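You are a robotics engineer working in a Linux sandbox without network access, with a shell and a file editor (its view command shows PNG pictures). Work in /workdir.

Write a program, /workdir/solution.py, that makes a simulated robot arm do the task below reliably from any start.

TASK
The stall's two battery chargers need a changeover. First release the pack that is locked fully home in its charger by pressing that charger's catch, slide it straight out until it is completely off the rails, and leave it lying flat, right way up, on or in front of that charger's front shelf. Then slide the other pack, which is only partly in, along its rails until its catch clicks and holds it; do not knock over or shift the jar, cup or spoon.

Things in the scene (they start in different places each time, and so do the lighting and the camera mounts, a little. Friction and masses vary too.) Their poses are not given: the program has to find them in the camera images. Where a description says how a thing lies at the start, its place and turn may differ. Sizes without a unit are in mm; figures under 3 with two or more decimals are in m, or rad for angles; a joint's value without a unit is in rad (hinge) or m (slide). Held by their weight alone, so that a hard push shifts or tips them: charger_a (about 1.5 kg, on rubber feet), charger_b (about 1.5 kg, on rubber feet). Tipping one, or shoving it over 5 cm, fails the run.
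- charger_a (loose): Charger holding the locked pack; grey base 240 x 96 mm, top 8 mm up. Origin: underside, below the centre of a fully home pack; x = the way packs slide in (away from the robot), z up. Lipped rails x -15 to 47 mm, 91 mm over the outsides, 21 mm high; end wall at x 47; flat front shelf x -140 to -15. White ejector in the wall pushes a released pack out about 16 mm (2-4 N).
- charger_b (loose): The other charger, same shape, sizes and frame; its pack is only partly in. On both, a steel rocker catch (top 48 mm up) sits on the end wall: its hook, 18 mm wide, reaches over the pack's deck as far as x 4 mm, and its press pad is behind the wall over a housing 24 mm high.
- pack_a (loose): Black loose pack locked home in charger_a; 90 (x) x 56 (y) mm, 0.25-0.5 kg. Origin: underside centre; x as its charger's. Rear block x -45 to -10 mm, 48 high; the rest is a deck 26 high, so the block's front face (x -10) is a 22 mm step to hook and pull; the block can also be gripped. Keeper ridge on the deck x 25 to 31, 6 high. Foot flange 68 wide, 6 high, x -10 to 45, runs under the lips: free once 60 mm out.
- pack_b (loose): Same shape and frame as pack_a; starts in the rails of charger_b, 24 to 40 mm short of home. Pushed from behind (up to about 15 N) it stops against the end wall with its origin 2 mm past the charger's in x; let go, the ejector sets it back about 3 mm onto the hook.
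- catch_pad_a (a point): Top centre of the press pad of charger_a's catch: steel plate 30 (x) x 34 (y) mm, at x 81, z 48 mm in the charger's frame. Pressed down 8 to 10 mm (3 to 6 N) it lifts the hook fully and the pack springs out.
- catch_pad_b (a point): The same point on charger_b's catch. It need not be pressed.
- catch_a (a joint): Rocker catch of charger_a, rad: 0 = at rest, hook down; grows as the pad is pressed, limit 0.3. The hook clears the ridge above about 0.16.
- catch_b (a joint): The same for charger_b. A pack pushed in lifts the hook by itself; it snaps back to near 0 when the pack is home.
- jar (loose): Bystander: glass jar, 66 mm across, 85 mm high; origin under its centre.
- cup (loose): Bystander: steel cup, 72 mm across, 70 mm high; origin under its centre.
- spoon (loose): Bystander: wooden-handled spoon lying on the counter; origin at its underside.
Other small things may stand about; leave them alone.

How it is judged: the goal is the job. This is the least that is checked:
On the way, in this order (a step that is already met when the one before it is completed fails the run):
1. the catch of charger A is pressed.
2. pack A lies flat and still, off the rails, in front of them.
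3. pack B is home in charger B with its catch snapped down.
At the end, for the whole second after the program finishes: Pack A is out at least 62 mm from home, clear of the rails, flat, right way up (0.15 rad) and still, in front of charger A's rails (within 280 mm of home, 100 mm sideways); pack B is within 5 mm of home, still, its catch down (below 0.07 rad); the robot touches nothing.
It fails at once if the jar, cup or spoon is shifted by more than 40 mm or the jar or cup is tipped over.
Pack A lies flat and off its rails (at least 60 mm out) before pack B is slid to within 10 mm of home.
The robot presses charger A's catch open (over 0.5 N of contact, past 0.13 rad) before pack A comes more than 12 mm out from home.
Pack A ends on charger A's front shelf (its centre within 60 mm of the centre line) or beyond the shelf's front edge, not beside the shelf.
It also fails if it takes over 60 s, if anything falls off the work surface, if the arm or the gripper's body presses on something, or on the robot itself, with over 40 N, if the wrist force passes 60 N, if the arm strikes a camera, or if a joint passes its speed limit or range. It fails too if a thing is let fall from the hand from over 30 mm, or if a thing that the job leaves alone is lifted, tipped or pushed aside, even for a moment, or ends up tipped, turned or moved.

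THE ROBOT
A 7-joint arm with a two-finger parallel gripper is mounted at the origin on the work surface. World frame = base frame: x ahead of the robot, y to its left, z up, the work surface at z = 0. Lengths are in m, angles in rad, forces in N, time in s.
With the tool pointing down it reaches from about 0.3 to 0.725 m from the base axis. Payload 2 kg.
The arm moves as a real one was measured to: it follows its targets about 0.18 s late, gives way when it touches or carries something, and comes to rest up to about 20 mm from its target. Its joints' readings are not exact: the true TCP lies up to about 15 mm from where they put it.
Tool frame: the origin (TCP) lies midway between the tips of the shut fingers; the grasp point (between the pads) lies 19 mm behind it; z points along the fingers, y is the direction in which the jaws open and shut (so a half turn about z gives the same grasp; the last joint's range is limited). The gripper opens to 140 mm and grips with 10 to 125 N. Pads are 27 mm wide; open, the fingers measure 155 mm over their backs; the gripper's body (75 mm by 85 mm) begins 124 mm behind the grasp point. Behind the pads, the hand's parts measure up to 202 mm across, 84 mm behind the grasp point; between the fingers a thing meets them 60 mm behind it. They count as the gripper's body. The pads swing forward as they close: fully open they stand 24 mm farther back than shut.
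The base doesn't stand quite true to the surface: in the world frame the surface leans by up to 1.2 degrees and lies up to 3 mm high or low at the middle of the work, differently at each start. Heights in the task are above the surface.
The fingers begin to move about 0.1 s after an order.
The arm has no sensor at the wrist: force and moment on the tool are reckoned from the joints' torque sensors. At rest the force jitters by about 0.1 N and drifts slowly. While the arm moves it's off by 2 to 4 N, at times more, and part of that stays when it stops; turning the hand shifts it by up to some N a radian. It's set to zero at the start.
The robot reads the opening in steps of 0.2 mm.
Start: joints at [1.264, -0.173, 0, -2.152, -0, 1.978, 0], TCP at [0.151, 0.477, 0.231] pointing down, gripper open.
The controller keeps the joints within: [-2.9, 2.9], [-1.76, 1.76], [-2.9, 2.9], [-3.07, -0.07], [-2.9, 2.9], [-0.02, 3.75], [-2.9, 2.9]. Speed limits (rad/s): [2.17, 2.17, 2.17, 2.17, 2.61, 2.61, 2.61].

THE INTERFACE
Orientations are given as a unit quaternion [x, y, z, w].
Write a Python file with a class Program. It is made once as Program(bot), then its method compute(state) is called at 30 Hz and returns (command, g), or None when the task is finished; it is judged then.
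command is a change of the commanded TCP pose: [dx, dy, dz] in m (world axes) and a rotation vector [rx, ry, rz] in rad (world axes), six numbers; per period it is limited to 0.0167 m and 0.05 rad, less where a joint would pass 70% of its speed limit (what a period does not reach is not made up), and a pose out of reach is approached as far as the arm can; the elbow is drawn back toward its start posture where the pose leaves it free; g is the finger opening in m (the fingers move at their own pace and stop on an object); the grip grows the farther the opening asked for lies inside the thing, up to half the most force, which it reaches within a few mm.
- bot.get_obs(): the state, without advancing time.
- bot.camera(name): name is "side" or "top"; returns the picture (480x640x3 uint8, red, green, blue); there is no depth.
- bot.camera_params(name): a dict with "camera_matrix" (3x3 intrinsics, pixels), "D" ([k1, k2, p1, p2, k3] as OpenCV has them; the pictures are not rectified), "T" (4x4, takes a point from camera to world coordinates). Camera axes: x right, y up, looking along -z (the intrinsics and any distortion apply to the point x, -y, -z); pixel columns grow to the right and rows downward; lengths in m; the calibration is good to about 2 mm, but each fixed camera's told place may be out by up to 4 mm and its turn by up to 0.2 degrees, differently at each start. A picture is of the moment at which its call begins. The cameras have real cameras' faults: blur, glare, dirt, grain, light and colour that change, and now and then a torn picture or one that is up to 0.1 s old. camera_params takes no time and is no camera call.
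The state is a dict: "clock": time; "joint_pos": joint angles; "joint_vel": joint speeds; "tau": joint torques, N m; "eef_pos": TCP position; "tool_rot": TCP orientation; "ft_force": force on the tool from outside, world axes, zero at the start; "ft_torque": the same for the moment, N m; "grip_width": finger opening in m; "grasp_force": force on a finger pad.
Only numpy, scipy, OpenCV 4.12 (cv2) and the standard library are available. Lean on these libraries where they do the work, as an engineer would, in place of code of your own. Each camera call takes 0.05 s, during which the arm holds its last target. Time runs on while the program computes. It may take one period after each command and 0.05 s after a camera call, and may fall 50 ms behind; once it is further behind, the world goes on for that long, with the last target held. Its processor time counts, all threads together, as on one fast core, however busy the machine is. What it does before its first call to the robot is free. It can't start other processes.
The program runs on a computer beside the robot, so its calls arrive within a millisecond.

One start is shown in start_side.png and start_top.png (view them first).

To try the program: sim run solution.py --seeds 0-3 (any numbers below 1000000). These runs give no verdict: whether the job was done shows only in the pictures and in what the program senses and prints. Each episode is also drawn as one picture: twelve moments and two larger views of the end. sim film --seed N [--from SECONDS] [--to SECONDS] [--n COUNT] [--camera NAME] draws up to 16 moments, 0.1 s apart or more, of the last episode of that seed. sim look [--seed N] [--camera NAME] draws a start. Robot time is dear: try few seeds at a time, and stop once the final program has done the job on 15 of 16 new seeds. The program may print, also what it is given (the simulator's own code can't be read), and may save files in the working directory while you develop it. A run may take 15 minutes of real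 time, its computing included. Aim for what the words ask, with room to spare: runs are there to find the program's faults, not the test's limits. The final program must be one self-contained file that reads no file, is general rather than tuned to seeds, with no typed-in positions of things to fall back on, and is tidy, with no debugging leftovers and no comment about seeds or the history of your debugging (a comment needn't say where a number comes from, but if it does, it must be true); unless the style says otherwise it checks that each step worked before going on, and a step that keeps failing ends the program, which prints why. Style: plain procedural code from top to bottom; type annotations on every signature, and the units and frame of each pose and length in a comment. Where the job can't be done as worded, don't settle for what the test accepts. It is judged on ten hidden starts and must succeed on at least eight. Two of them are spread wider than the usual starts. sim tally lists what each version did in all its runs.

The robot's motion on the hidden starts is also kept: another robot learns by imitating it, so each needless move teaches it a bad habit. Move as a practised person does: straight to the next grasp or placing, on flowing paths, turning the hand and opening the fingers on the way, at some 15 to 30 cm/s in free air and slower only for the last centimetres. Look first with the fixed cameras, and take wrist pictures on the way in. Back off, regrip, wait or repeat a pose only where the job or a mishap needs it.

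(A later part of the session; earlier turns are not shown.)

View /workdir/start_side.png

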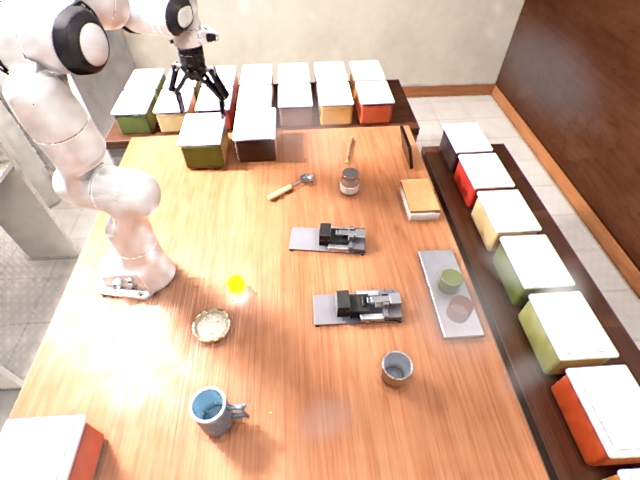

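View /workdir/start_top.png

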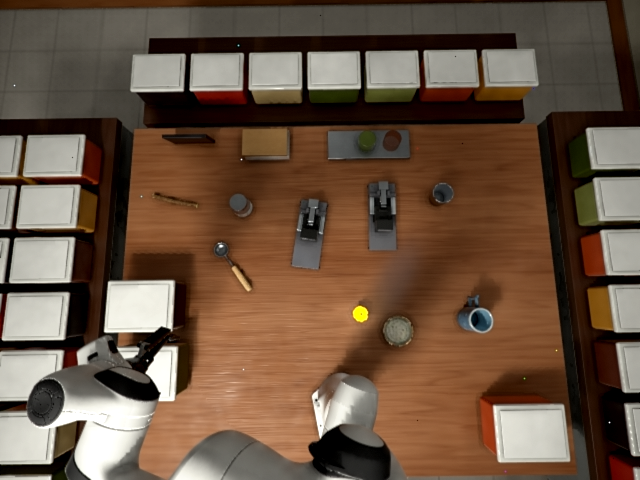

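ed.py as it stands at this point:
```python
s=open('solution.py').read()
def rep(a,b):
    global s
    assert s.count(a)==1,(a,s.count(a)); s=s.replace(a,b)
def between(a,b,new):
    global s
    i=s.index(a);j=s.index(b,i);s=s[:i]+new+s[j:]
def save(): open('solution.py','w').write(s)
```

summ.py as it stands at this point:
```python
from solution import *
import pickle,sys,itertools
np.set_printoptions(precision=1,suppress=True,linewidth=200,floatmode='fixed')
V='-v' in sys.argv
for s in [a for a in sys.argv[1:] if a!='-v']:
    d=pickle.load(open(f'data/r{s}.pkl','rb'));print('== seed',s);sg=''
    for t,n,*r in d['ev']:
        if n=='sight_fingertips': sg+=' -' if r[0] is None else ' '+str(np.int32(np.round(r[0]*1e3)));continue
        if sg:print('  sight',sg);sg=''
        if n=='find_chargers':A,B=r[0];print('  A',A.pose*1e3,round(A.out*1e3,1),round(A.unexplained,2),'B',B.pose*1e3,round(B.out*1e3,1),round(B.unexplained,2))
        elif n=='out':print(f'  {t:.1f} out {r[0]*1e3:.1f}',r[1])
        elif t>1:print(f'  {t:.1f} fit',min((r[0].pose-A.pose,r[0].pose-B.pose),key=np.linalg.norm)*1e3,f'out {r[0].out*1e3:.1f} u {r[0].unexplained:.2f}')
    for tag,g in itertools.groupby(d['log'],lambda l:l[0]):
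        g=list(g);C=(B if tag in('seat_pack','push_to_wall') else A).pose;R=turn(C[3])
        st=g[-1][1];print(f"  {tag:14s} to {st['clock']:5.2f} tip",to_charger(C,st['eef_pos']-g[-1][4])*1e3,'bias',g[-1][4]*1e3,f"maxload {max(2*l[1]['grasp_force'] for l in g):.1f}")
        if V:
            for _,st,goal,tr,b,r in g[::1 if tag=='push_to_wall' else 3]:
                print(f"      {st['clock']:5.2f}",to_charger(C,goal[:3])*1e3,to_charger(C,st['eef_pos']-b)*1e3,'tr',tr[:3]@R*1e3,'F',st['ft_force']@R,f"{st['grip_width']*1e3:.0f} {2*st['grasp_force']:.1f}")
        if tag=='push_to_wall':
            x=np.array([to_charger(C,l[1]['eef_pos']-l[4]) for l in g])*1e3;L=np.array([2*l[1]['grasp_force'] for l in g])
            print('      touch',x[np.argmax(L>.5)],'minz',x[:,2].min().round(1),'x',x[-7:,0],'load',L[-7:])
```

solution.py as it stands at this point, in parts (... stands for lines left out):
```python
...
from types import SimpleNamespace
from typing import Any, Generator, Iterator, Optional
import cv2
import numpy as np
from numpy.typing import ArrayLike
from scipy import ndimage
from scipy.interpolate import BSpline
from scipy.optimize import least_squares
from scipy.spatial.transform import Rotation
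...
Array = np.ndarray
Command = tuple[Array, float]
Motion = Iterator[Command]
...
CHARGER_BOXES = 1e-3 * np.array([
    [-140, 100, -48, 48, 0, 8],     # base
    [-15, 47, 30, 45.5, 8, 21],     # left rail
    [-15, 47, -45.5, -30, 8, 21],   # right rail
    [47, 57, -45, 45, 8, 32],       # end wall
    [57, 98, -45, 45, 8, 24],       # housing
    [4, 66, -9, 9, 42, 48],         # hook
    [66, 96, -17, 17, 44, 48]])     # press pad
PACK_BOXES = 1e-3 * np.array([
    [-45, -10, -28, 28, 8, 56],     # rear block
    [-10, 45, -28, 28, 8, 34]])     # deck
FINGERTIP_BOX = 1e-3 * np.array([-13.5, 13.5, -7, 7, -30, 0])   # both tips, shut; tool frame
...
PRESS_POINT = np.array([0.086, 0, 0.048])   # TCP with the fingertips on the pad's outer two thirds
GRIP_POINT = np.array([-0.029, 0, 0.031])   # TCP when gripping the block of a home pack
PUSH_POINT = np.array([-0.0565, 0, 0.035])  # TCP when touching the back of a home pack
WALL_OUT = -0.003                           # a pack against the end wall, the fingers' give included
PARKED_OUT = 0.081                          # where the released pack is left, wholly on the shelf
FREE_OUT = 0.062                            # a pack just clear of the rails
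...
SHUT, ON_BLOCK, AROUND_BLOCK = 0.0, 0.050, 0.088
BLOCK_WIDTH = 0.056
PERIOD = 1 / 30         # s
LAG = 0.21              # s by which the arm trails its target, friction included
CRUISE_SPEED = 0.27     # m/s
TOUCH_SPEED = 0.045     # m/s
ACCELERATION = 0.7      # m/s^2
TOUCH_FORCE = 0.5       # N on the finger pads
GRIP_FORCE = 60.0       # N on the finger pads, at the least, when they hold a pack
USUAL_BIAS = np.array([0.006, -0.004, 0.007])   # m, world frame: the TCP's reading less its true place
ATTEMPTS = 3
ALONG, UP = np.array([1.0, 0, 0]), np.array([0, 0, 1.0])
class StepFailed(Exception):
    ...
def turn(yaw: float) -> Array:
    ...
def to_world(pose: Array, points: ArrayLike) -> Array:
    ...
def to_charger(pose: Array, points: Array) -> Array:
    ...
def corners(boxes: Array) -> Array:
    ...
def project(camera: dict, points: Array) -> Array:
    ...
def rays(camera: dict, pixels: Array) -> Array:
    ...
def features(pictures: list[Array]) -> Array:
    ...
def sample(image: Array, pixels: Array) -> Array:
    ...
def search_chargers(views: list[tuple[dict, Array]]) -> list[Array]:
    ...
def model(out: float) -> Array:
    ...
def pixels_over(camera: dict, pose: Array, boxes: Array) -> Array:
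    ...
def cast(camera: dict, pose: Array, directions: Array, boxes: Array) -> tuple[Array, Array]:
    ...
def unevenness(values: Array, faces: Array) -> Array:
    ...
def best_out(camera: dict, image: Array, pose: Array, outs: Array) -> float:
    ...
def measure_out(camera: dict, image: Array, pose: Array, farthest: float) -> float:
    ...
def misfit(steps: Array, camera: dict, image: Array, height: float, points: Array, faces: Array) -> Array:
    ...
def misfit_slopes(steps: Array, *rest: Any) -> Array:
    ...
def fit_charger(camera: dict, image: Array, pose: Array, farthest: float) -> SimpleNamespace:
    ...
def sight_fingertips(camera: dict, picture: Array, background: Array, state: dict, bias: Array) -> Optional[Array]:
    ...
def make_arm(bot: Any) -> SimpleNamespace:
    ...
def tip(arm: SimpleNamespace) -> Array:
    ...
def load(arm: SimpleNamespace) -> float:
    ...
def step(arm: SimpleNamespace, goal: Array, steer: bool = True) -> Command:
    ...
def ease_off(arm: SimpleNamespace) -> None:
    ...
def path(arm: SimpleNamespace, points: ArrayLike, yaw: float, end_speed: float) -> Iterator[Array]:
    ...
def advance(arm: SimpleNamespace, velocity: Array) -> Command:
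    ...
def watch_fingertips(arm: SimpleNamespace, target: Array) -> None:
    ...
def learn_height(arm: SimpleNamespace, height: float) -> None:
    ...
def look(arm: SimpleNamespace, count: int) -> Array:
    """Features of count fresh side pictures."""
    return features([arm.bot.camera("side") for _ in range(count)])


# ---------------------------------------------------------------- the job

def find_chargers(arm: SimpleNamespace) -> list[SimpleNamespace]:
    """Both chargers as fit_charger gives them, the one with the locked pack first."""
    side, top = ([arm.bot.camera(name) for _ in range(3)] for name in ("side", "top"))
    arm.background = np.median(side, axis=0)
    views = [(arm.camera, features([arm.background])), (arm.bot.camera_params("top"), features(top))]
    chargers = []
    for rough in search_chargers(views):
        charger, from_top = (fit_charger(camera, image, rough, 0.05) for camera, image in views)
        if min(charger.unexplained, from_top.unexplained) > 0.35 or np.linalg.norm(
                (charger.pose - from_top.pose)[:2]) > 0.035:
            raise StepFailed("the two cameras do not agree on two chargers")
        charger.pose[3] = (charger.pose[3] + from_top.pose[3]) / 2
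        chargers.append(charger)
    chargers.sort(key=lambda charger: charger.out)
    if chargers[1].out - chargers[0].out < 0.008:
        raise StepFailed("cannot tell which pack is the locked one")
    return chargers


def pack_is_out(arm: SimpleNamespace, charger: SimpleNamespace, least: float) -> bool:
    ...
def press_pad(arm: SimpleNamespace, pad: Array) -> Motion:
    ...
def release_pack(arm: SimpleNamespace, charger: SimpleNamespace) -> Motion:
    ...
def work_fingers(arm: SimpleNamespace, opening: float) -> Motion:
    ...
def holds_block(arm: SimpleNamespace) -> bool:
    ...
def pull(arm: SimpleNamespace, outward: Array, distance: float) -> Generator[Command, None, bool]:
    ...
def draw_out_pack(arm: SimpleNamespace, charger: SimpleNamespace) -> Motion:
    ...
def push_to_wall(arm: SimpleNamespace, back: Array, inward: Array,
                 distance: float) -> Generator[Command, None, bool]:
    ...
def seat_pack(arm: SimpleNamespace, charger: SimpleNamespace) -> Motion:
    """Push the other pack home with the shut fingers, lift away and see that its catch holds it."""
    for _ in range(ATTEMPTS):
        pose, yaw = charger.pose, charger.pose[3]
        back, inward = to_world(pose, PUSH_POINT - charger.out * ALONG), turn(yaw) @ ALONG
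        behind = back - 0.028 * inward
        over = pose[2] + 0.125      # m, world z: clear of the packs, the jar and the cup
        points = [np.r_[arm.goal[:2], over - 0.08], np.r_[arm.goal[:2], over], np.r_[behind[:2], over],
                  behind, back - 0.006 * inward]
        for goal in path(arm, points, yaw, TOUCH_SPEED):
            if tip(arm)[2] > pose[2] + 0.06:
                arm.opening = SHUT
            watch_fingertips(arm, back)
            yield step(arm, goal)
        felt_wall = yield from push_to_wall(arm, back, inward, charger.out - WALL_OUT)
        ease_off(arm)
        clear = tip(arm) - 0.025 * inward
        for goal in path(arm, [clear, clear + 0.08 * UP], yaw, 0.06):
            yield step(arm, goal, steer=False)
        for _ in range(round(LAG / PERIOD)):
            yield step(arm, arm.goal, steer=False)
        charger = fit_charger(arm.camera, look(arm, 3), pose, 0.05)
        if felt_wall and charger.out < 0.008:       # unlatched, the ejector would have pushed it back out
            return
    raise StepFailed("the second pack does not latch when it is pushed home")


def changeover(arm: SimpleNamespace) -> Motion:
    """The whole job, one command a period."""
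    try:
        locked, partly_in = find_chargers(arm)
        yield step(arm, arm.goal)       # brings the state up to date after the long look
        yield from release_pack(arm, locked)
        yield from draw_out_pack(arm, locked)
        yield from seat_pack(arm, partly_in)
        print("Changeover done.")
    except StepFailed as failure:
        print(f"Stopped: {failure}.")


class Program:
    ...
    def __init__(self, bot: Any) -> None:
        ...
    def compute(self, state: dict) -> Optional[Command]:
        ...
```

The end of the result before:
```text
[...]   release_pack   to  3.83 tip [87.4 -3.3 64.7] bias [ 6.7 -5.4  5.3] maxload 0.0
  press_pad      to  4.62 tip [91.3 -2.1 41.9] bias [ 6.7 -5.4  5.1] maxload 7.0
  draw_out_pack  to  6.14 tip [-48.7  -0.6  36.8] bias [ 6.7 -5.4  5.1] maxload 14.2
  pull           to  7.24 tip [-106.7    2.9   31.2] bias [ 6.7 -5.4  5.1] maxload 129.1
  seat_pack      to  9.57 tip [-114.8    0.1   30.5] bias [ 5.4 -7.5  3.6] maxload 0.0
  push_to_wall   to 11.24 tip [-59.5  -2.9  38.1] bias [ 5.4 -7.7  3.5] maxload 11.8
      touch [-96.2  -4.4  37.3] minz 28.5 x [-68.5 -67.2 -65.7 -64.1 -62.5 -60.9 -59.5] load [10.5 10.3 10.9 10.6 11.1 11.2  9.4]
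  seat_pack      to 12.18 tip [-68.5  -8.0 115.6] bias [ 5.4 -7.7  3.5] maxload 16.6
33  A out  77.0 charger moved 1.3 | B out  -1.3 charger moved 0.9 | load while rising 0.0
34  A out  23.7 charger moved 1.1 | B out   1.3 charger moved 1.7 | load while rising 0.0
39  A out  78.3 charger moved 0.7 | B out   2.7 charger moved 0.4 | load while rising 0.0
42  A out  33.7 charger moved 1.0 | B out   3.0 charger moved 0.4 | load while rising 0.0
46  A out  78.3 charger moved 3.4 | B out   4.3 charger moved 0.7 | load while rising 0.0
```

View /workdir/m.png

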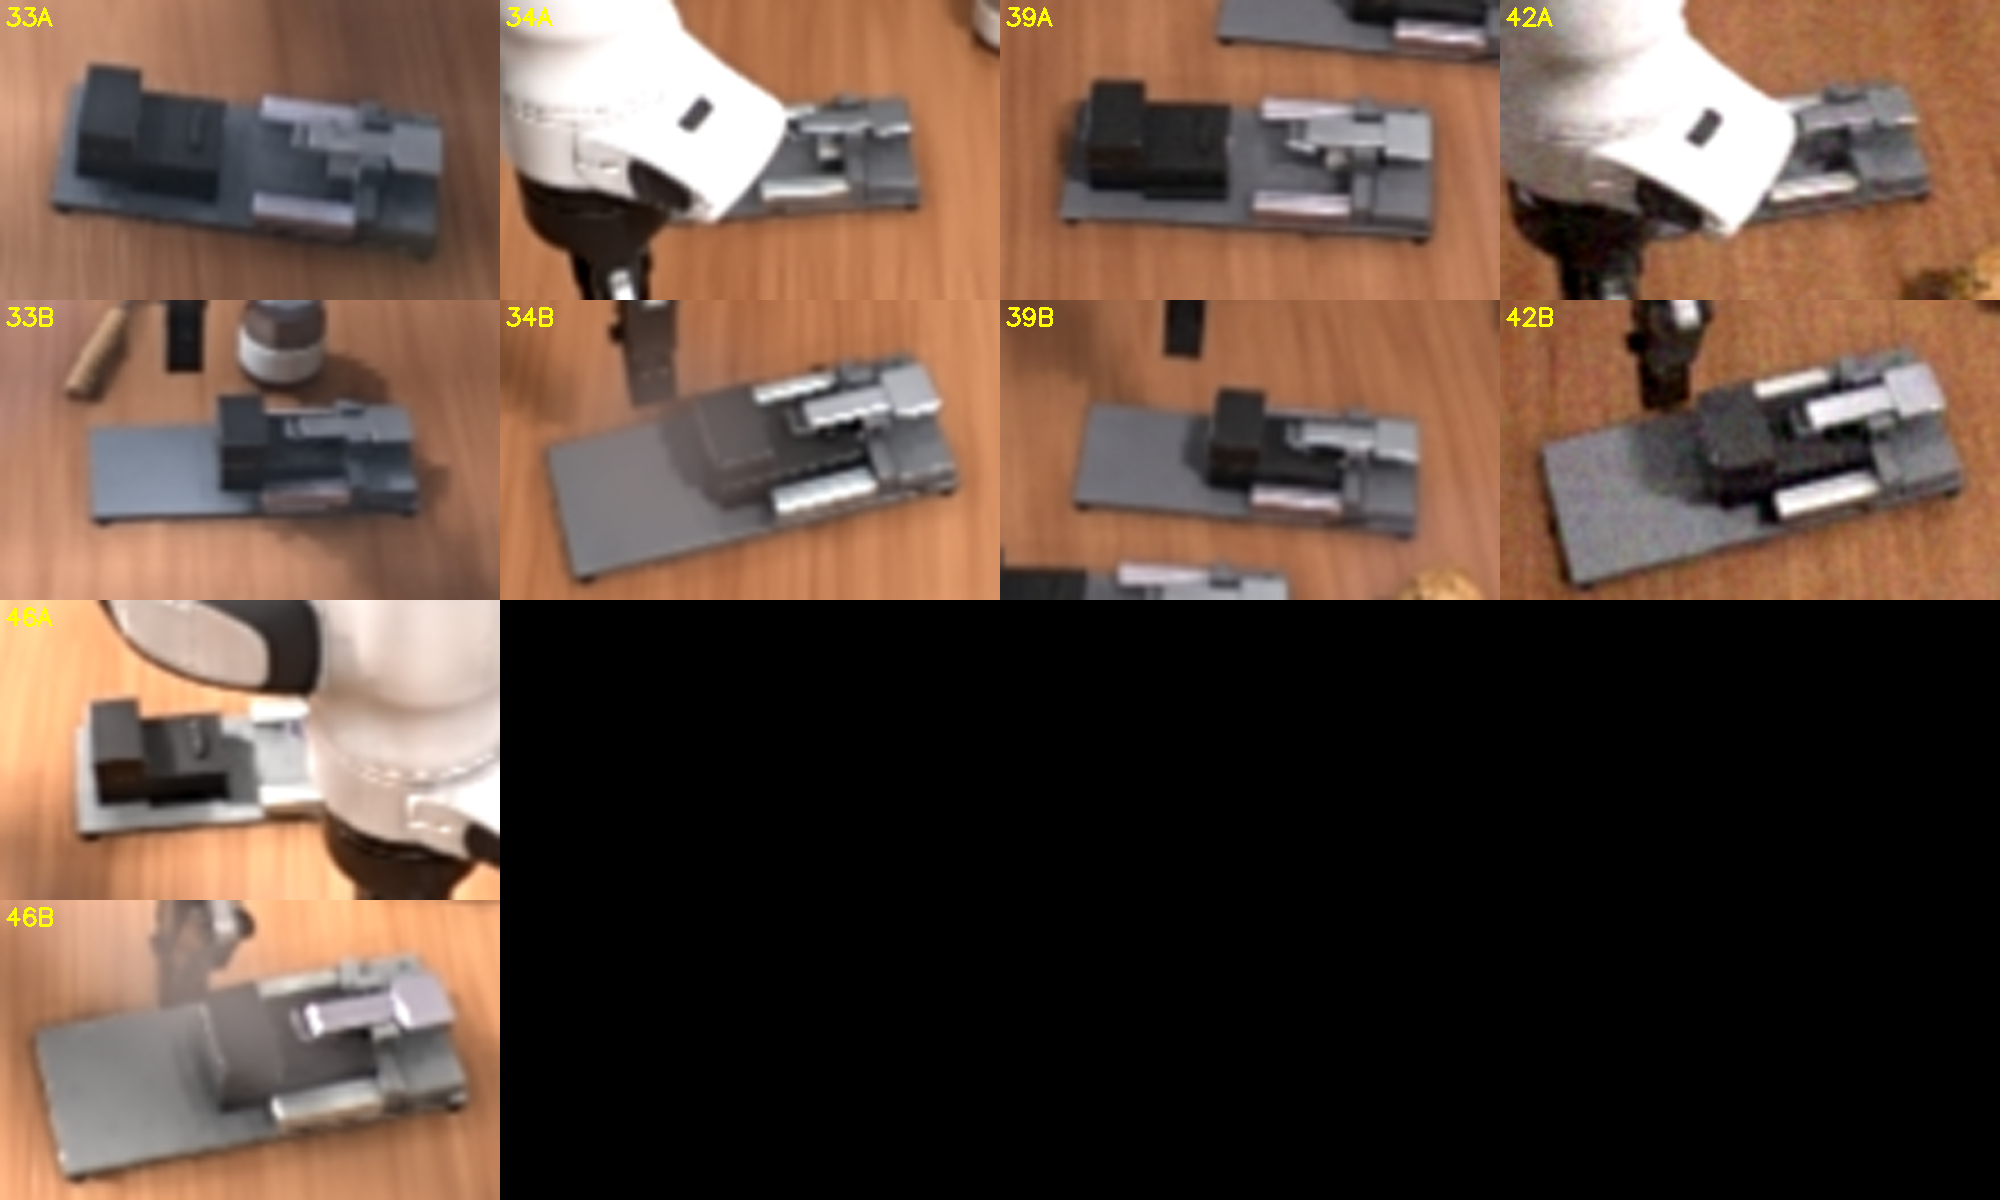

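```bash
cd /workdir; python3 - <<'E'
from ed import *
rep('clear + 0.08 * UP','clear + 0.1 * UP')
save()
E
cat > fault_tail.py <<'E'

_pp,_pull,_ptw,_true=press_pad,pull,push_to_wall,PRESS_POINT
PRESS_POINT=_true+[0.035,0,0];N={'pull':0,'push':0}
def press_pad(arm,pad):
    global PRESS_POINT
    PRESS_POINT=_true
    yield from _pp(arm,pad)
def pull(arm,o,d):
    N['pull']+=1
    return (yield from _pull(arm,o,d if N['pull']>1 else 0.025))
def push_to_wall(arm,b,i,d):
    N['push']+=1
    return (yield from _ptw(arm,b,i,d if N['push']>1 else d-0.014))
E
cat solution.py dbg_tail.py fault_tail.py > fault.py; sim run fault.py --seeds 14 | tee out.txt; mv data/k$(awk '/key/{print $2}' out.txt).pkl data/r14.pkl; python3 summ.py 14
cat > t6.py <<'E'
from solution import *
import pickle
rng=np.random.default_rng(1);worst=0;n=0
for s in (0,2,3,4,5,6,7,8,9,14,33,34,39,42,46):
    d=pickle.load(open(f'data/r{s}.pkl','rb'));ref=[e[2] for e in d['ev'] if e[1]=='find_chargers'][0]
    for k in range(2):
        a=rng.uniform(-.3,.3);M=np.eye(4);M[:3,:3]=turn(a);c=np.array([.53,0,0]);M[:3,3]=c-turn(a)@c+[rng.uniform(-.1,.05),rng.uniform(-.1,.1),0]
        pics={n:[p[3] for p in d['pics'][:6] if p[0]==n] for n in('side','top')}
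        bot=SimpleNamespace(camera=lambda n:pics[n].pop(),camera_params=lambda n:dict(d['p'][n],T=M@d['p'][n]['T']))
        try: got=find_chargers(SimpleNamespace(bot=bot,camera=bot.camera_params('side')))
        except StepFailed as e: print(s,a,e,[(M[:3,:3]@r.pose[:3]+M[:3,3]).round(2) for r in ref]);continue
        n+=1;worst=max(worst,*[np.linalg.norm(g.pose[:3]-M[:3,:3]@r.pose[:3]-M[:3,3]) for g,r in zip(got,ref)])
print(n,'ok, worst difference mm',worst*1e3)
d=pickle.load(open('data/r46.pkl','rb'));t=np.array([l[1]['clock'] for l in d['log']]);x=np.array([l[1]['eef_pos'] for l in d['log']])
T=np.arange(0,t[-1],.1);X=np.array([np.interp(T,t,c) for c in x.T]).T;print('cm/s',np.int32(np.linalg.norm(np.diff(X,axis=0),axis=1)*1000))
E
OPENBLAS_NUM_THREADS=1 python3 t6.py
```

```bash
cd /workdir; cat solution.py; awk 'length>120' solution.py
```

```text
seed 14: ran (17.42 s, 1.05 s of it while the program computed)
  peaks (forces smoothed over 0.04 s; joint_speed as a share of its limit): {'wrist_N': 21.06, 'joint_speed': 0.58}
  printed:
    Changeover done.
    key 54317
seed 14 drawn, picture: /workdir/pics/film_24_14.png
1 run
== seed 14
  A [497.5 -80.4   0.0 255.9] 5.7 0.14 B [515.0  69.8   0.0 158.5] 30.7 0.13
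  sight  [ 8 -3  8] [ 8 -3  8] [ 7 -4  8] [ 7 -4  7] [ 8 -3  8]
  5.2 fit [-0.5  0.1  0.0 -1.0] out 4.3 u 0.18
  5.2 out 4.3 False
  sight  [11  3 13] [ 9 -2  9] [ 9 -2  9] [ 7 -4  8]
  6.5 fit [-1.2  0.7  0.0 11.8] out 14.0 u 0.23
  6.5 out 14.0 True
  9.2 fit [-0.4 -0.1  0.0  6.5] out 35.0 u 0.17
  9.2 out 35.0 False
  11.6 out 81.3 True
  sight  [ 8 -2  6] [ 9 -2  6] [ 9 -1  7]
  15.9 fit [-0.2  0.3  0.0  1.0] out 3.0 u 0.13
  changeover     to  0.00 tip [-199.4  631.3  222.6] bias [ 6.0 -4.0  7.0] maxload 0.0
  release_pack   to  4.25 tip [123.0  -2.8  63.7] bias [ 7.7 -3.4  7.8] maxload 0.0
  press_pad      to  5.15 tip [124.3   1.8  28.5] bias [ 7.7 -3.4  7.8] maxload 0.0
  release_pack   to  6.11 tip [ 90.7  -4.9 102.6] bias [ 8.9 -2.6  8.6] maxload 0.0
  press_pad      to  6.51 tip [74.3  5.1 48.0] bias [ 9.4 -1.3  7.2] maxload 8.7
  draw_out_pack  to  7.97 tip [-52.8   3.0  35.4] bias [ 9.4 -1.3  7.2] maxload 11.1
  work_fingers   to  8.24 tip [-50.8   0.8  36.1] bias [ 9.4 -1.3  7.2] maxload 0.1
  pull           to  8.97 tip [-68.4  -1.7  36.9] bias [ 9.4 -1.3  7.2] maxload 128.3
  work_fingers   to  9.14 tip [-73.1  -1.7  36.9] bias [ 9.4 -1.3  7.2] maxload 127.0
  draw_out_pack  to 10.36 tip [-71.7   1.7  30.5] bias [ 9.4 -1.3  7.2] maxload 0.0
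  work_fingers   to 10.62 tip [-66.0  -0.3  31.4] bias [ 9.4 -1.3  7.2] maxload 8.2
  pull           to 11.39 tip [-103.0   -0.8   32.5] bias [ 9.4 -1.3  7.2] maxload 129.3
  work_fingers   to 11.56 tip [-109.9   -0.4   32.6] bias [ 9.4 -1.3  7.2] maxload 128.0
  seat_pack      to 13.19 tip [-112.9    3.6   35.3] bias [ 8.7 -2.2  6.5] maxload 0.0
  push_to_wall   to 14.79 tip [-57.1   0.3  36.5] bias [ 8.6 -2.3  6.4] maxload 12.7
      touch [-83.4   0.3  37.6] minz 29.6 x [-66.8 -65.3 -63.7 -62.1 -60.5 -58.9 -57.1] load [10.6 11.7 11.3 11.4 11.9 11.8  9.6]
  seat_pack      to 15.82 tip [-75.6  -4.7 130.2] bias [ 8.6 -2.3  6.4] maxload 15.4
30 ok, worst difference mm 5.493693402686278
cm/s [ 0  0  0  0  0  0  0  0  0  0  0  1  7 16 26 31 31 27 25 25 26 27 26 26
 25 26 27 28 26 23 26 25 28 26 27 23 18 11  6  2  1  2  5  5  2  1  0  0
  2  6 11 17 25 32 34 27 21 14  7  5  4  3  2  1  1  0  0  5 10 13 13 11
  8  4  0  0  3  7 15 25 30 30 30 29 26 21 25 29 30 29 25 24 23 23 18 11
  6  8  6  2  2  4  4  4  1  2  0  0  1  1  3  4  4  0  1  3  9 16 19 16
 11]
```

```text
"""Battery changeover: release and draw out the locked pack, then push the other pack home.

Units are m, rad, s and N unless a comment says otherwise. Frames:
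  world    the robot's base frame as the side camera sees it; the arm's readings differ from it by
           a bias, which is measured on the way in by watching the fingertips and by touch
  charger  origin under the centre of a fully home pack, x the way packs slide in, z up
  tool     origin at the TCP, z along the fingers, y the way the jaws open
A charger's "pose" is [x, y, z, yaw] in the world frame; a pack's "out" is how far it lies short of
home along its charger's x.
"""
from types import SimpleNamespace
from typing import Any, Generator, Iterator, Optional

import cv2
import numpy as np
from numpy.typing import ArrayLike
from scipy import ndimage
from scipy.interpolate import BSpline
from scipy.optimize import least_squares
from scipy.spatial.transform import Rotation

cv2.setNumThreads(1)

Array = np.ndarray
Command = tuple[Array, float]
Motion = Iterator[Command]

# Shapes, as boxes [x0, x1, y0, y1, z0, z1] written in mm and kept in m, charger frame.
CHARGER_BOXES = 1e-3 * np.array([
    [-140, 100, -48, 48, 0, 8],     # base
    [-15, 47, 30, 45.5, 8, 21],     # left rail
    [-15, 47, -45.5, -30, 8, 21],   # right rail
    [47, 57, -45, 45, 8, 32],       # end wall
    [57, 98, -45, 45, 8, 24],       # housing
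    [4, 66, -9, 9, 42, 48],         # hook
    [66, 96, -17, 17, 44, 48]])     # press pad
PACK_BOXES = 1e-3 * np.array([
    [-45, -10, -28, 28, 8, 56],     # rear block
    [-10, 45, -28, 28, 8, 34]])     # deck
FINGERTIP_BOX = 1e-3 * np.array([-13.5, 13.5, -7, 7, -30, 0])   # both tips, shut; tool frame

# Places and lengths, m, charger frame.
PRESS_POINT = np.array([0.086, 0, 0.048])   # TCP with the fingertips on the pad's outer two thirds
GRIP_POINT = np.array([-0.029, 0, 0.031])   # TCP when gripping the block of a home pack
PUSH_POINT = np.array([-0.0565, 0, 0.035])  # TCP when touching the back of a home pack
WALL_OUT = -0.003                           # a pack against the end wall, the fingers' give included
PARKED_OUT = 0.081                          # where the released pack is left, wholly on the shelf
FREE_OUT = 0.062                            # a pack just clear of the rails

# Finger openings, m.
SHUT, ON_BLOCK, AROUND_BLOCK = 0.0, 0.050, 0.088
BLOCK_WIDTH = 0.056

PERIOD = 1 / 30         # s
LAG = 0.21              # s by which the arm trails its target, friction included
CRUISE_SPEED = 0.27     # m/s
TOUCH_SPEED = 0.045     # m/s
ACCELERATION = 0.7      # m/s^2
TOUCH_FORCE = 0.5       # N on the finger pads
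GRIP_FORCE = 60.0       # N on the finger pads, at the least, when they hold a pack
USUAL_BIAS = np.array([0.006, -0.004, 0.007])   # m, world frame: the TCP's reading less its true place
ATTEMPTS = 3
ALONG, UP = np.array([1.0, 0, 0]), np.array([0, 0, 1.0])


class StepFailed(Exception):
    """A step of the job did not work; the message says why."""


# ---------------------------------------------------------------- geometry

def turn(yaw: float) -> Array:
    """Rotation matrix for a turn of yaw (rad) about z."""
    return cv2.Rodrigues(yaw * UP)[0]


def to_world(pose: Array, points: ArrayLike) -> Array:
    """Points (m) taken from the charger frame to the world frame."""
    return np.asarray(points) @ turn(pose[3]).T + pose[:3]


def to_charger(pose: Array, points: Array) -> Array:
    """Points (m) taken from the world frame to the charger frame."""
    return (points - pose[:3]) @ turn(pose[3])


def corners(boxes: Array) -> Array:
    """Corner points (m) of boxes, in the boxes' own frame."""
    return np.vstack([np.stack(np.meshgrid(*box), -1).reshape(-1, 3) for box in boxes.reshape(-1, 3, 2)])


def project(camera: dict, points: Array) -> Array:
    """Pixels (column, row) of points (m, world frame)."""
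    local = (points - camera["T"][:3, 3]) @ camera["T"][:3, :3] * [1, -1, -1]
    return cv2.projectPoints(local, np.zeros(3), np.zeros(3), camera["camera_matrix"], camera["D"])[0][:, 0]


def rays(camera: dict, pixels: Array) -> Array:
    """Unit directions (world frame) in which pixels (column, row) look."""
    flat = cv2.undistortPoints(pixels[:, None].astype(float), camera["camera_matrix"], camera["D"])[:, 0]
    directions = (np.c_[flat, np.ones(len(flat))] * [1, -1, -1]) @ camera["T"][:3, :3].T
    return directions / np.linalg.norm(directions, axis=1, keepdims=True)


# ---------------------------------------------------------------- seeing

def features(pictures: list[Array]) -> Array:
    """Log brightness and log red-to-blue ratio of the pictures' median; wood is red, lit or shaded."""
    rgb = np.float32(pictures[0] if len(pictures) == 1 else np.median(pictures, axis=0))
    logs = cv2.log(cv2.GaussianBlur(rgb, (0, 0), 0.7) + 0.25 * rgb.mean() + 1)
    return cv2.transform(logs, np.array([[1 / 3, 1 / 3, 1 / 3], [1, 0, -1]]))


def sample(image: Array, pixels: Array) -> Array:
    """The image's values at pixels (column, row), one row per channel."""
    return np.array([ndimage.map_coordinates(channel, pixels.T[::-1], order=1, mode="nearest")
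                     for channel in np.moveaxis(image, 2, 0)])


def search_chargers(views: list[tuple[dict, Array]]) -> list[Array]:
    """Rough poses of the two best matches to a grey base with a black pack on it."""
    cell, half = 0.005, 32                                              # m per cell; template radius in cells
    xs, ys = np.arange(0.15, 0.95, cell), np.arange(-0.62, 0.62, cell)  # m, world: all that lies within reach
    plane = np.stack(np.meshgrid(xs, ys, [0.02], indexing="ij"), -1).reshape(-1, 3)
    plans = [sample(image, project(camera, plane)).reshape(2, len(xs), len(ys)) for camera, image in views]
    span = cell * np.arange(-half, half + 1)
    patch = np.stack(np.meshgrid(span, span, [0.0], indexing="ij"), -1)[:, :, 0]
    yaws = np.radians(np.arange(-54, 55, 6))
    scores = np.zeros((len(yaws), len(xs) - 2 * half, len(ys) - 2 * half))
    for score, yaw in zip(scores, yaws):
        x, y, _ = np.moveaxis(abs(patch @ turn(yaw) + 0.02 * ALONG), -1, 0)     # m from the base's middle
        pack, base, around = (x < 0.045) & (y < 0.03), (x < 0.12) & (y < 0.048), (x < 0.14) & (y < 0.068)
        for brightness, redness in plans:
            for plan, low, region in ((brightness, pack, base), (redness, base, around)):
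                match = cv2.matchTemplate(plan, np.float32(~low), cv2.TM_CCOEFF_NORMED, mask=np.float32(region))
                score += np.where(abs(match) <= 1, match, 0)
    poses = []
    for _ in range(2):
        k, i, j = np.unravel_index(scores.argmax(), scores.shape)
        poses.append(np.array([xs[i + half], ys[j + half], 0.0, yaws[k]]))
        scores[:, max(i - 30, 0):i + 31, max(j - 16, 0):j + 17] = -np.inf
    return poses


def model(out: float) -> Array:
    """Boxes (m, charger frame) of a charger with its pack at out (m); the pack's two come last."""
    return np.vstack([CHARGER_BOXES, PACK_BOXES - out * np.array([1, 1, 0, 0, 0, 0])])


def pixels_over(camera: dict, pose: Array, boxes: Array) -> Array:
    """Dithered pixels (column, row) that cover boxes (m, charger frame) and a rim around them."""
    outline = np.zeros((480, 640), np.uint8)
    hull = cv2.convexHull(np.int32(project(camera, to_world(pose, corners(boxes))).round()))
    cv2.fillConvexPoly(outline, hull, 1)
    pixels = cv2.findNonZero(cv2.dilate(outline, np.ones((7, 7), np.uint8)))[:, 0]
    return pixels + np.random.default_rng(0).uniform(-0.5, 0.5, pixels.shape)


def cast(camera: dict, pose: Array, directions: Array, boxes: Array) -> tuple[Array, Array]:
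    """Where rays meet the boxes or the counter (m, charger frame), and a number for the face each meets."""
    eye, sight = to_charger(pose, camera["T"][:3, 3]), directions @ turn(pose[3])
    planes = np.float32(boxes.reshape(-1, 3, 2) - eye[:, None])
    inverse = np.ascontiguousarray(1 / sight.T, np.float32)
    low, high = planes[:, :, :1] * inverse, planes[:, :, 1:] * inverse
    entries = np.minimum(low, high)
    depths = entries.max(axis=1)
    depths[depths > np.maximum(low, high).min(axis=1)] = np.inf
    box, depth = depths.argmin(axis=0), depths.min(axis=0)
    hit = np.isfinite(depth)
    points = eye + sight * np.where(hit, depth, -eye[2] / sight[:, 2])[:, None]
    face = hit * (1 + 3 * box + entries[box, :, np.arange(len(box))].argmax(axis=1))
    # The counter and the base are unevenly lit, so they are split into tiles, one for the pack's shadow.
    borders = [boxes[-2, 0] - 0.015, -0.015, 0.05]      # m, charger x
    tile = (face <= 3) * (2 * np.digitize(points[:, 0], borders) + (points[:, 1] > 0))
    return points, 8 * face + tile


def unevenness(values: Array, faces: Array) -> Array:
    """Each value's departure from the mean of its face, in standard deviations of its channel."""
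    counts = np.bincount(faces)[faces]
    return np.concatenate([(row - np.bincount(faces, row)[faces] / counts) / (row.std() + 1e-6) for row in values])


def best_out(camera: dict, image: Array, pose: Array, outs: Array) -> float:
    """The one of outs (m) at which the model's faces divide the picture most cleanly."""
    pixels = pixels_over(camera, pose, np.vstack([model(outs[0]), model(outs[-1])]))
    values, directions = sample(image, pixels), rays(camera, pixels)
    costs = [np.mean(unevenness(values, cast(camera, pose, directions, model(out))[1]) ** 2) for out in outs]
    return float(outs[np.argmin(costs)])


def measure_out(camera: dict, image: Array, pose: Array, farthest: float) -> float:
    """How far out (m) the pack lies, looking as far as farthest (m)."""
    rough = best_out(camera, image, pose, np.arange(0, farthest, 0.007))
    return best_out(camera, image, pose, rough + np.linspace(-0.004, 0.004, 7))


def misfit(steps: Array, camera: dict, image: Array, height: float, points: Array, faces: Array) -> Array:
    """Unevenness of the faces with the charger at steps = [x, y, yaw] (m, rad, world frame) and height (m)."""
    return unevenness(sample(image, project(camera, to_world(np.insert(steps, 2, height), points))), faces)


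def misfit_slopes(steps: Array, *rest: Any) -> Array:
    """Jacobian of misfit, over nudges (m, m, rad) large enough to ride over the pixels' grain."""
    here = misfit(steps, *rest)
    return np.transpose([(misfit(steps + nudge, *rest) - here) / nudge.sum() for nudge in np.diag([3e-4, 3e-4, 3e-3])])


def fit_charger(camera: dict, image: Array, pose: Array, farthest: float) -> SimpleNamespace:
    """Refine a pose in one picture, keeping its height; also the pack's out (m) and the variance share unexplained."""
    for _ in range(3):
        out = measure_out(camera, image, pose, farthest)
        points, faces = cast(camera, pose, rays(camera, pixels_over(camera, pose, model(out))), model(out))
        fit = least_squares(misfit, pose[[0, 1, 3]], misfit_slopes, x_scale=[1, 1, 10], xtol=2e-4, max_nfev=5,
                            args=(camera, image, pose[2], points, faces))
        pose = np.insert(fit.x, 2, pose[2])
    return SimpleNamespace(pose=pose, out=out, unexplained=float(np.mean(fit.fun ** 2)))


def sight_fingertips(camera: dict, picture: Array, background: Array, state: dict, bias: Array) -> Optional[Array]:
    """The bias (m, world frame), corrected across the line of sight by the shut fingers' image; None if unclear."""
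    zoom, radius, reach = 4, 24, 9      # the window's radius and the search's reach are in pixels
    tcp = state["eef_pos"] - bias
    expected = project(camera, tcp[None])[0]
    now, before = (cv2.resize(cv2.getRectSubPix(np.float32(rgb[..., 0]), (2 * radius + 1,) * 2, tuple(expected)),
                              None, fx=zoom, fy=zoom) for rgb in (picture, background))
    before *= np.median((now + 1) / (before + 1))
    black, bright = np.percentile(now, 3), np.percentile(before, 75)
    contrast = np.maximum(before - black, 1)
    # +1 where a black finger hides the background, -1 where it shows, 0 where it is too dark to tell.
    hidden = (2 * np.clip((before - now) / contrast, 0, 1) - 1) * np.minimum(1.5 * contrast / max(bright - black, 1), 1)

    tips = project(camera, Rotation.from_quat(state["tool_rot"]).apply(corners(FINGERTIP_BOX)) + tcp)
    tips = (tips - expected + radius - reach + 0.5) * zoom - 0.5
    inside = np.zeros(((2 * (radius - reach) + 1) * zoom,) * 2, np.float32)
    cv2.fillConvexPoly(inside, cv2.convexHull(np.int32(tips.round())), 1)
    rim = cv2.dilate(inside, np.ones((6 * zoom + 1,) * 2, np.uint8)) - inside
    rim[:int(tips[:, 1].min()) + 3 * zoom] = 0      # the fingers go on upward
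    scores = cv2.matchTemplate(np.float32(hidden), (inside - rim) / (inside + rim).sum(), cv2.TM_CCORR)
    _, score, _, place = cv2.minMaxLoc(scores)
    if score < 0.5:
        return None
    eye = camera["T"][:3, 3]
    seen = rays(camera, (expected + np.array(place) / zoom - reach)[None])[0]
    return state["eef_pos"] - eye - seen * np.linalg.norm(tcp - eye)


# ---------------------------------------------------------------- moving

def make_arm(bot: Any) -> SimpleNamespace:
    """Everything that is remembered from one period to the next."""
    state = bot.get_obs()
    pointing = Rotation.from_quat(state["tool_rot"]).apply(ALONG)
    reading = np.r_[state["eef_pos"], 0, 0, np.arctan2(pointing[1], pointing[0])]
    goal, history = reading - np.r_[USUAL_BIAS, 0, 0, 0], [np.r_[state["clock"], reading]]
    return SimpleNamespace(
        bot=bot, state=state, camera=bot.camera_params("side"),
        background=None,                    # the side picture before the arm came into it
        goal=goal,                          # wanted TCP [x, y, z, 0, 0, yaw], pointing down; m, rad, world frame
        history=history,                    # recent goals with the bias added, each after its time in s
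        sent=reading,                       # the controller's target, laid out like goal
        trim=np.zeros(6),                   # added to the goal against the arm's friction and sag
        error=np.zeros(6),                  # how far the arm last was from where it was due
        opening=state["grip_width"],        # m
        sightings=[], sighted_at=0.0,       # results of sight_fingertips; time (s) of the last try
        bias=USUAL_BIAS)                    # m, world frame: the TCP's reading less its true place


def tip(arm: SimpleNamespace) -> Array:
    """Where the TCP is (m, world frame)."""
    return arm.state["eef_pos"] - arm.bias


def load(arm: SimpleNamespace) -> float:
    """Force (N) on the two finger pads together."""
    return 2 * float(arm.state["grasp_force"])


def step(arm: SimpleNamespace, goal: Array, steer: bool = True) -> Command:
    """One period's command toward goal (laid out like arm.goal). Without steer the arm is left to give way."""
    clock = arm.state["clock"]
    if steer:
        times, *tracks = np.transpose(arm.history)
        due = np.array([np.interp(clock - LAG, times, track) for track in tracks])
        twist = Rotation.from_euler("xz", [np.pi, due[5]]) * Rotation.from_quat(arm.state["tool_rot"]).inv()
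        arm.error = np.r_[due[:3] - arm.state["eef_pos"], twist.as_rotvec()]
        limit = np.repeat([0.025, 0.06], 3)     # m, rad
        arm.trim = np.clip(arm.trim + 2.0 * PERIOD * arm.error, -limit, limit)
    if len(arm.sightings) >= 3:
        arm.bias = arm.bias + 0.2 * (np.median(arm.sightings[-5:], axis=0) - arm.bias)
    reading = goal + np.r_[arm.bias, 0, 0, 0]
    arm.goal, arm.history = goal, arm.history[-15:] + [np.r_[clock, reading]]
    change = reading + arm.trim + 0.5 * arm.error - arm.sent
    change /= max(1, np.linalg.norm(change[:3]) / 0.014, np.linalg.norm(change[3:]) / 0.04)
    arm.sent = arm.sent + change
    return change, arm.opening


def ease_off(arm: SimpleNamespace) -> None:
    """Bring the goal back to where the TCP is, so that it stops leaning on what it touches."""
    arm.goal = np.r_[tip(arm), arm.goal[3:]]
    arm.history = [np.r_[arm.state["clock"], arm.state["eef_pos"], arm.goal[3:]]]


def path(arm: SimpleNamespace, points: ArrayLike, yaw: float, end_speed: float) -> Iterator[Array]:
    """Goals, one a period, on a curve that rounds points (m, world frame) and ends on the last, turned to yaw (rad)."""
    start, began = arm.goal, arm.state["clock"] - PERIOD
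    points = np.vstack([start[:3], points])
    degree = min(2, len(points) - 1)
    knots = np.r_[np.zeros(degree), np.linspace(0, 1, len(points) - degree + 1), np.ones(degree)]
    curve = BSpline(knots, points, degree)(np.linspace(0, 1, 200))
    lengths = np.r_[0, np.linalg.norm(np.diff(curve, axis=0), axis=1)]
    gone = np.cumsum(lengths)
    left = gone[-1] - gone
    speeds = np.minimum(np.sqrt(0.02 ** 2 + 2 * ACCELERATION * gone), end_speed + 3.0 * left).clip(max=CRUISE_SPEED)
    times = np.cumsum(lengths / speeds)
    elapsed = 0.0
    while elapsed < times[-1]:
        elapsed = arm.state["clock"] - began
        turned = np.sin(np.pi / 2 * min(elapsed / (0.8 * times[-1]), 1)) ** 2
        yield np.r_[[np.interp(elapsed, times, track) for track in curve.T], 0, 0, start[5] + turned * (yaw - start[5])]


def advance(arm: SimpleNamespace, velocity: Array) -> Command:
    """One period at a velocity (m/s, world frame), steering only while nothing is touched."""
    return step(arm, arm.goal + np.r_[PERIOD * velocity, 0, 0, 0], steer=load(arm) < TOUCH_FORCE)


def watch_fingertips(arm: SimpleNamespace, target: Array) -> None:
    """Take a sighting now and then while the shut fingers close in on target (m, world frame)."""
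    near = 0.04 < np.linalg.norm(tip(arm) - target) < 0.25
    if near and arm.state["grip_width"] < 0.002 and arm.state["clock"] > arm.sighted_at + 0.2:
        arm.sighted_at = arm.state["clock"]
        sighting = sight_fingertips(arm.camera, arm.bot.camera("side"), arm.background, arm.state, arm.bias)
        if sighting is not None:
            arm.sightings.append(sighting)


def learn_height(arm: SimpleNamespace, height: float) -> None:
    """Settle the bias along the line of sight, knowing by touch that the TCP is at height (m, world frame)."""
    sight = tip(arm) - arm.camera["T"][:3, 3]
    shift = sight * (tip(arm)[2] - height) / sight[2]
    arm.sightings, arm.bias = [sighting + shift for sighting in arm.sightings], arm.bias + shift
    arm.goal = arm.goal - np.r_[shift, 0, 0, 0]


def look(arm: SimpleNamespace, count: int) -> Array:
    """Features of count fresh side pictures."""
    return features([arm.bot.camera("side") for _ in range(count)])


# ---------------------------------------------------------------- the job

def find_chargers(arm: SimpleNamespace) -> list[SimpleNamespace]:
    """Both chargers as fit_charger gives them, the one with the locked pack first."""
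    side, top = ([arm.bot.camera(name) for _ in range(3)] for name in ("side", "top"))
    arm.background = np.median(side, axis=0)
    views = [(arm.camera, features([arm.background])), (arm.bot.camera_params("top"), features(top))]
    chargers = []
    for rough in search_chargers(views):
        charger, from_top = (fit_charger(camera, image, rough, 0.05) for camera, image in views)
        if min(charger.unexplained, from_top.unexplained) > 0.35 or np.linalg.norm(
                (charger.pose - from_top.pose)[:2]) > 0.035:
            raise StepFailed("the two cameras do not agree on two chargers")
        charger.pose[3] = (charger.pose[3] + from_top.pose[3]) / 2
        chargers.append(charger)
    chargers.sort(key=lambda charger: charger.out)
    if chargers[1].out - chargers[0].out < 0.008:
        raise StepFailed("cannot tell which pack is the locked one")
    return chargers


def pack_is_out(arm: SimpleNamespace, charger: SimpleNamespace, least: float) -> bool:
    """Update charger.out and tell whether it reaches least (m); a glance that says no is followed by a careful look."""
    charger.out = measure_out(arm.camera, look(arm, 1), charger.pose, least + 0.04)
    if charger.out < least:
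        seen = fit_charger(arm.camera, look(arm, 3), charger.pose, least + 0.04)
        charger.pose, charger.out = seen.pose, seen.out
    return charger.out >= least


def press_pad(arm: SimpleNamespace, pad: Array) -> Motion:
    """Go down onto pad (m, world frame) until the catch reaches its stop."""
    resting_force, touched = arm.state["ft_force"][2], False
    while load(arm) < 9 and arm.state["ft_force"][2] - resting_force < 18 and arm.goal[2] > pad[2] - 0.045:
        depth = pad[2] - tip(arm)[2]
        if depth > (0.009 if touched else 0.02):
            return
        if not touched and load(arm) > TOUCH_FORCE:
            touched = True
            learn_height(arm, pad[2])
        yield advance(arm, -TOUCH_SPEED * UP)


def release_pack(arm: SimpleNamespace, charger: SimpleNamespace) -> Motion:
    """Press the catch with the shut fingers until the pack is seen to have sprung out."""
    arm.opening = SHUT
    sprung_out = charger.out + 0.007        # m
    for attempt in range(ATTEMPTS):
        pad = to_world(charger.pose, PRESS_POINT)
        heights = [0.17 if attempt == 0 else 0.1, 0.012]      # m above the pad
        for goal in path(arm, pad + np.outer(heights, UP), charger.pose[3], TOUCH_SPEED):
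            watch_fingertips(arm, pad)
            yield step(arm, goal)
        yield from press_pad(arm, pad)
        released = pack_is_out(arm, charger, sprung_out)
        ease_off(arm)
        if released:
            return
    raise StepFailed("the locked pack does not spring out when its catch is pressed")


def work_fingers(arm: SimpleNamespace, opening: float) -> Motion:
    """Hold still until the fingers grip, or are well on their way to opening (m)."""
    closing = opening < arm.state["grip_width"]
    arm.opening, deadline = opening, arm.state["clock"] + 0.8
    while arm.state["clock"] < deadline:
        if load(arm) > GRIP_FORCE if closing else arm.state["grip_width"] > BLOCK_WIDTH + 0.004:
            return
        yield step(arm, arm.goal, steer=False)


def holds_block(arm: SimpleNamespace) -> bool:
    """Whether the fingers are squeezing something as wide as a pack's block."""
    return abs(arm.state["grip_width"] - BLOCK_WIDTH) < 0.008 and load(arm) > GRIP_FORCE


def pull(arm: SimpleNamespace, outward: Array, distance: float) -> Generator[Command, None, bool]:
    """Drag the gripped pack by distance (m) along outward (unit, world frame); tells whether it got there."""
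    end, resting_force = tip(arm) + distance * outward, arm.state["ft_force"]
    while (arm.goal[:3] - end) @ outward < 0.06 and (resting_force - arm.state["ft_force"]) @ outward < 25:
        left = (end - tip(arm)) @ outward - 0.007       # m, less what the arm coasts
        if left < 0:
            return holds_block(arm)
        yield advance(arm, min(0.015 + 2.0 * left, 0.13) * outward)
    return False


def draw_out_pack(arm: SimpleNamespace, charger: SimpleNamespace) -> Motion:
    """Grip the released pack by its block, slide it off the rails and let go of it on the shelf."""
    for _ in range(ATTEMPTS):
        pose, yaw = charger.pose, charger.pose[3]
        grip, inward = to_world(pose, GRIP_POINT - charger.out * ALONG), turn(yaw) @ ALONG
        over = pose[2] + 0.095      # m, world z: clear of the catch and the block
        for goal in path(arm, [np.r_[arm.goal[:2], over], np.r_[grip[:2], over], grip], yaw, 0.02):
            if load(arm) < TOUCH_FORCE:
                arm.opening = AROUND_BLOCK
            yield step(arm, goal)
        yield from work_fingers(arm, ON_BLOCK)
        pulled = False
        if holds_block(arm):
            ease_off(arm)
            pulled = yield from pull(arm, -inward, PARKED_OUT - charger.out)
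        ease_off(arm)
        yield from work_fingers(arm, AROUND_BLOCK)
        if pack_is_out(arm, charger, FREE_OUT) and pulled:
            return
    raise StepFailed("the released pack does not come off its rails")


def push_to_wall(arm: SimpleNamespace, back: Array, inward: Array,
                 distance: float) -> Generator[Command, None, bool]:
    """Meet the pack at back (m, world frame) and push it along inward (unit, world frame) to the end wall,
    about distance (m) on. Tells whether the wall was felt; pushing on from there would slide the charger."""
    resting_force, touched = arm.state["ft_force"], False
    gone, loads = [], []        # m past back and N on the pads, one of each a period
    while (arm.goal[:3] - tip(arm)) @ inward < 0.075 and (resting_force - arm.state["ft_force"]) @ inward < 26:
        gone.append((tip(arm) - back) @ inward)
        loads.append(load(arm))
        if not touched and loads[-1] > TOUCH_FORCE:
            touched = True
            distance += np.clip(gone[-1], -0.005, 0.005)
        if gone[-1] > distance + 0.009:
            return False
        if gone[-1] > distance - 0.008 and len(gone) > 2 and loads[-1] > 7:
            jolted, stalled = loads[-1] - min(loads[-3:]) > 3, gone[-1] - gone[-3] < 0.0005
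            if jolted or stalled:
                return True
        # Bearing down while the catch resists makes the charger's feet hold better.
        bear_down = 0.25 if loads[-1] > 3 else 0.0
        yield advance(arm, TOUCH_SPEED * (inward - bear_down * UP))
    return False


def seat_pack(arm: SimpleNamespace, charger: SimpleNamespace) -> Motion:
    """Push the other pack home with the shut fingers, lift away and see that its catch holds it."""
    for _ in range(ATTEMPTS):
        pose, yaw = charger.pose, charger.pose[3]
        back, inward = to_world(pose, PUSH_POINT - charger.out * ALONG), turn(yaw) @ ALONG
        behind = back - 0.028 * inward
        over = pose[2] + 0.125      # m, world z: clear of the packs, the jar and the cup
        points = [np.r_[arm.goal[:2], over - 0.08], np.r_[arm.goal[:2], over], np.r_[behind[:2], over],
                  behind, back - 0.006 * inward]
        for goal in path(arm, points, yaw, TOUCH_SPEED):
            if tip(arm)[2] > pose[2] + 0.06:
                arm.opening = SHUT
            watch_fingertips(arm, back)
            yield step(arm, goal)
        felt_wall = yield from push_to_wall(arm, back, inward, charger.out - WALL_OUT)
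        ease_off(arm)
        clear = tip(arm) - 0.025 * inward
        for goal in path(arm, [clear, clear + 0.1 * UP], yaw, 0.06):
            yield step(arm, goal, steer=False)
        for _ in range(round(LAG / PERIOD)):
            yield step(arm, arm.goal, steer=False)
        charger = fit_charger(arm.camera, look(arm, 3), pose, 0.05)
        if felt_wall and charger.out < 0.008:       # unlatched, the ejector would have pushed it back out
            return
    raise StepFailed("the second pack does not latch when it is pushed home")


def changeover(arm: SimpleNamespace) -> Motion:
    """The whole job, one command a period."""
    try:
        locked, partly_in = find_chargers(arm)
        yield step(arm, arm.goal)       # brings the state up to date after the long look
        yield from release_pack(arm, locked)
        yield from draw_out_pack(arm, locked)
        yield from seat_pack(arm, partly_in)
        print("Changeover done.")
    except StepFailed as failure:
        print(f"Stopped: {failure}.")


class Program:
    """Hands the job's commands to the robot."""

    def __init__(self, bot: Any) -> None:
        self.arm = make_arm(bot)
        self.commands = changeover(self.arm)

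    def compute(self, state: dict) -> Optional[Command]:
        self.arm.state = state
        return next(self.commands, None)
```

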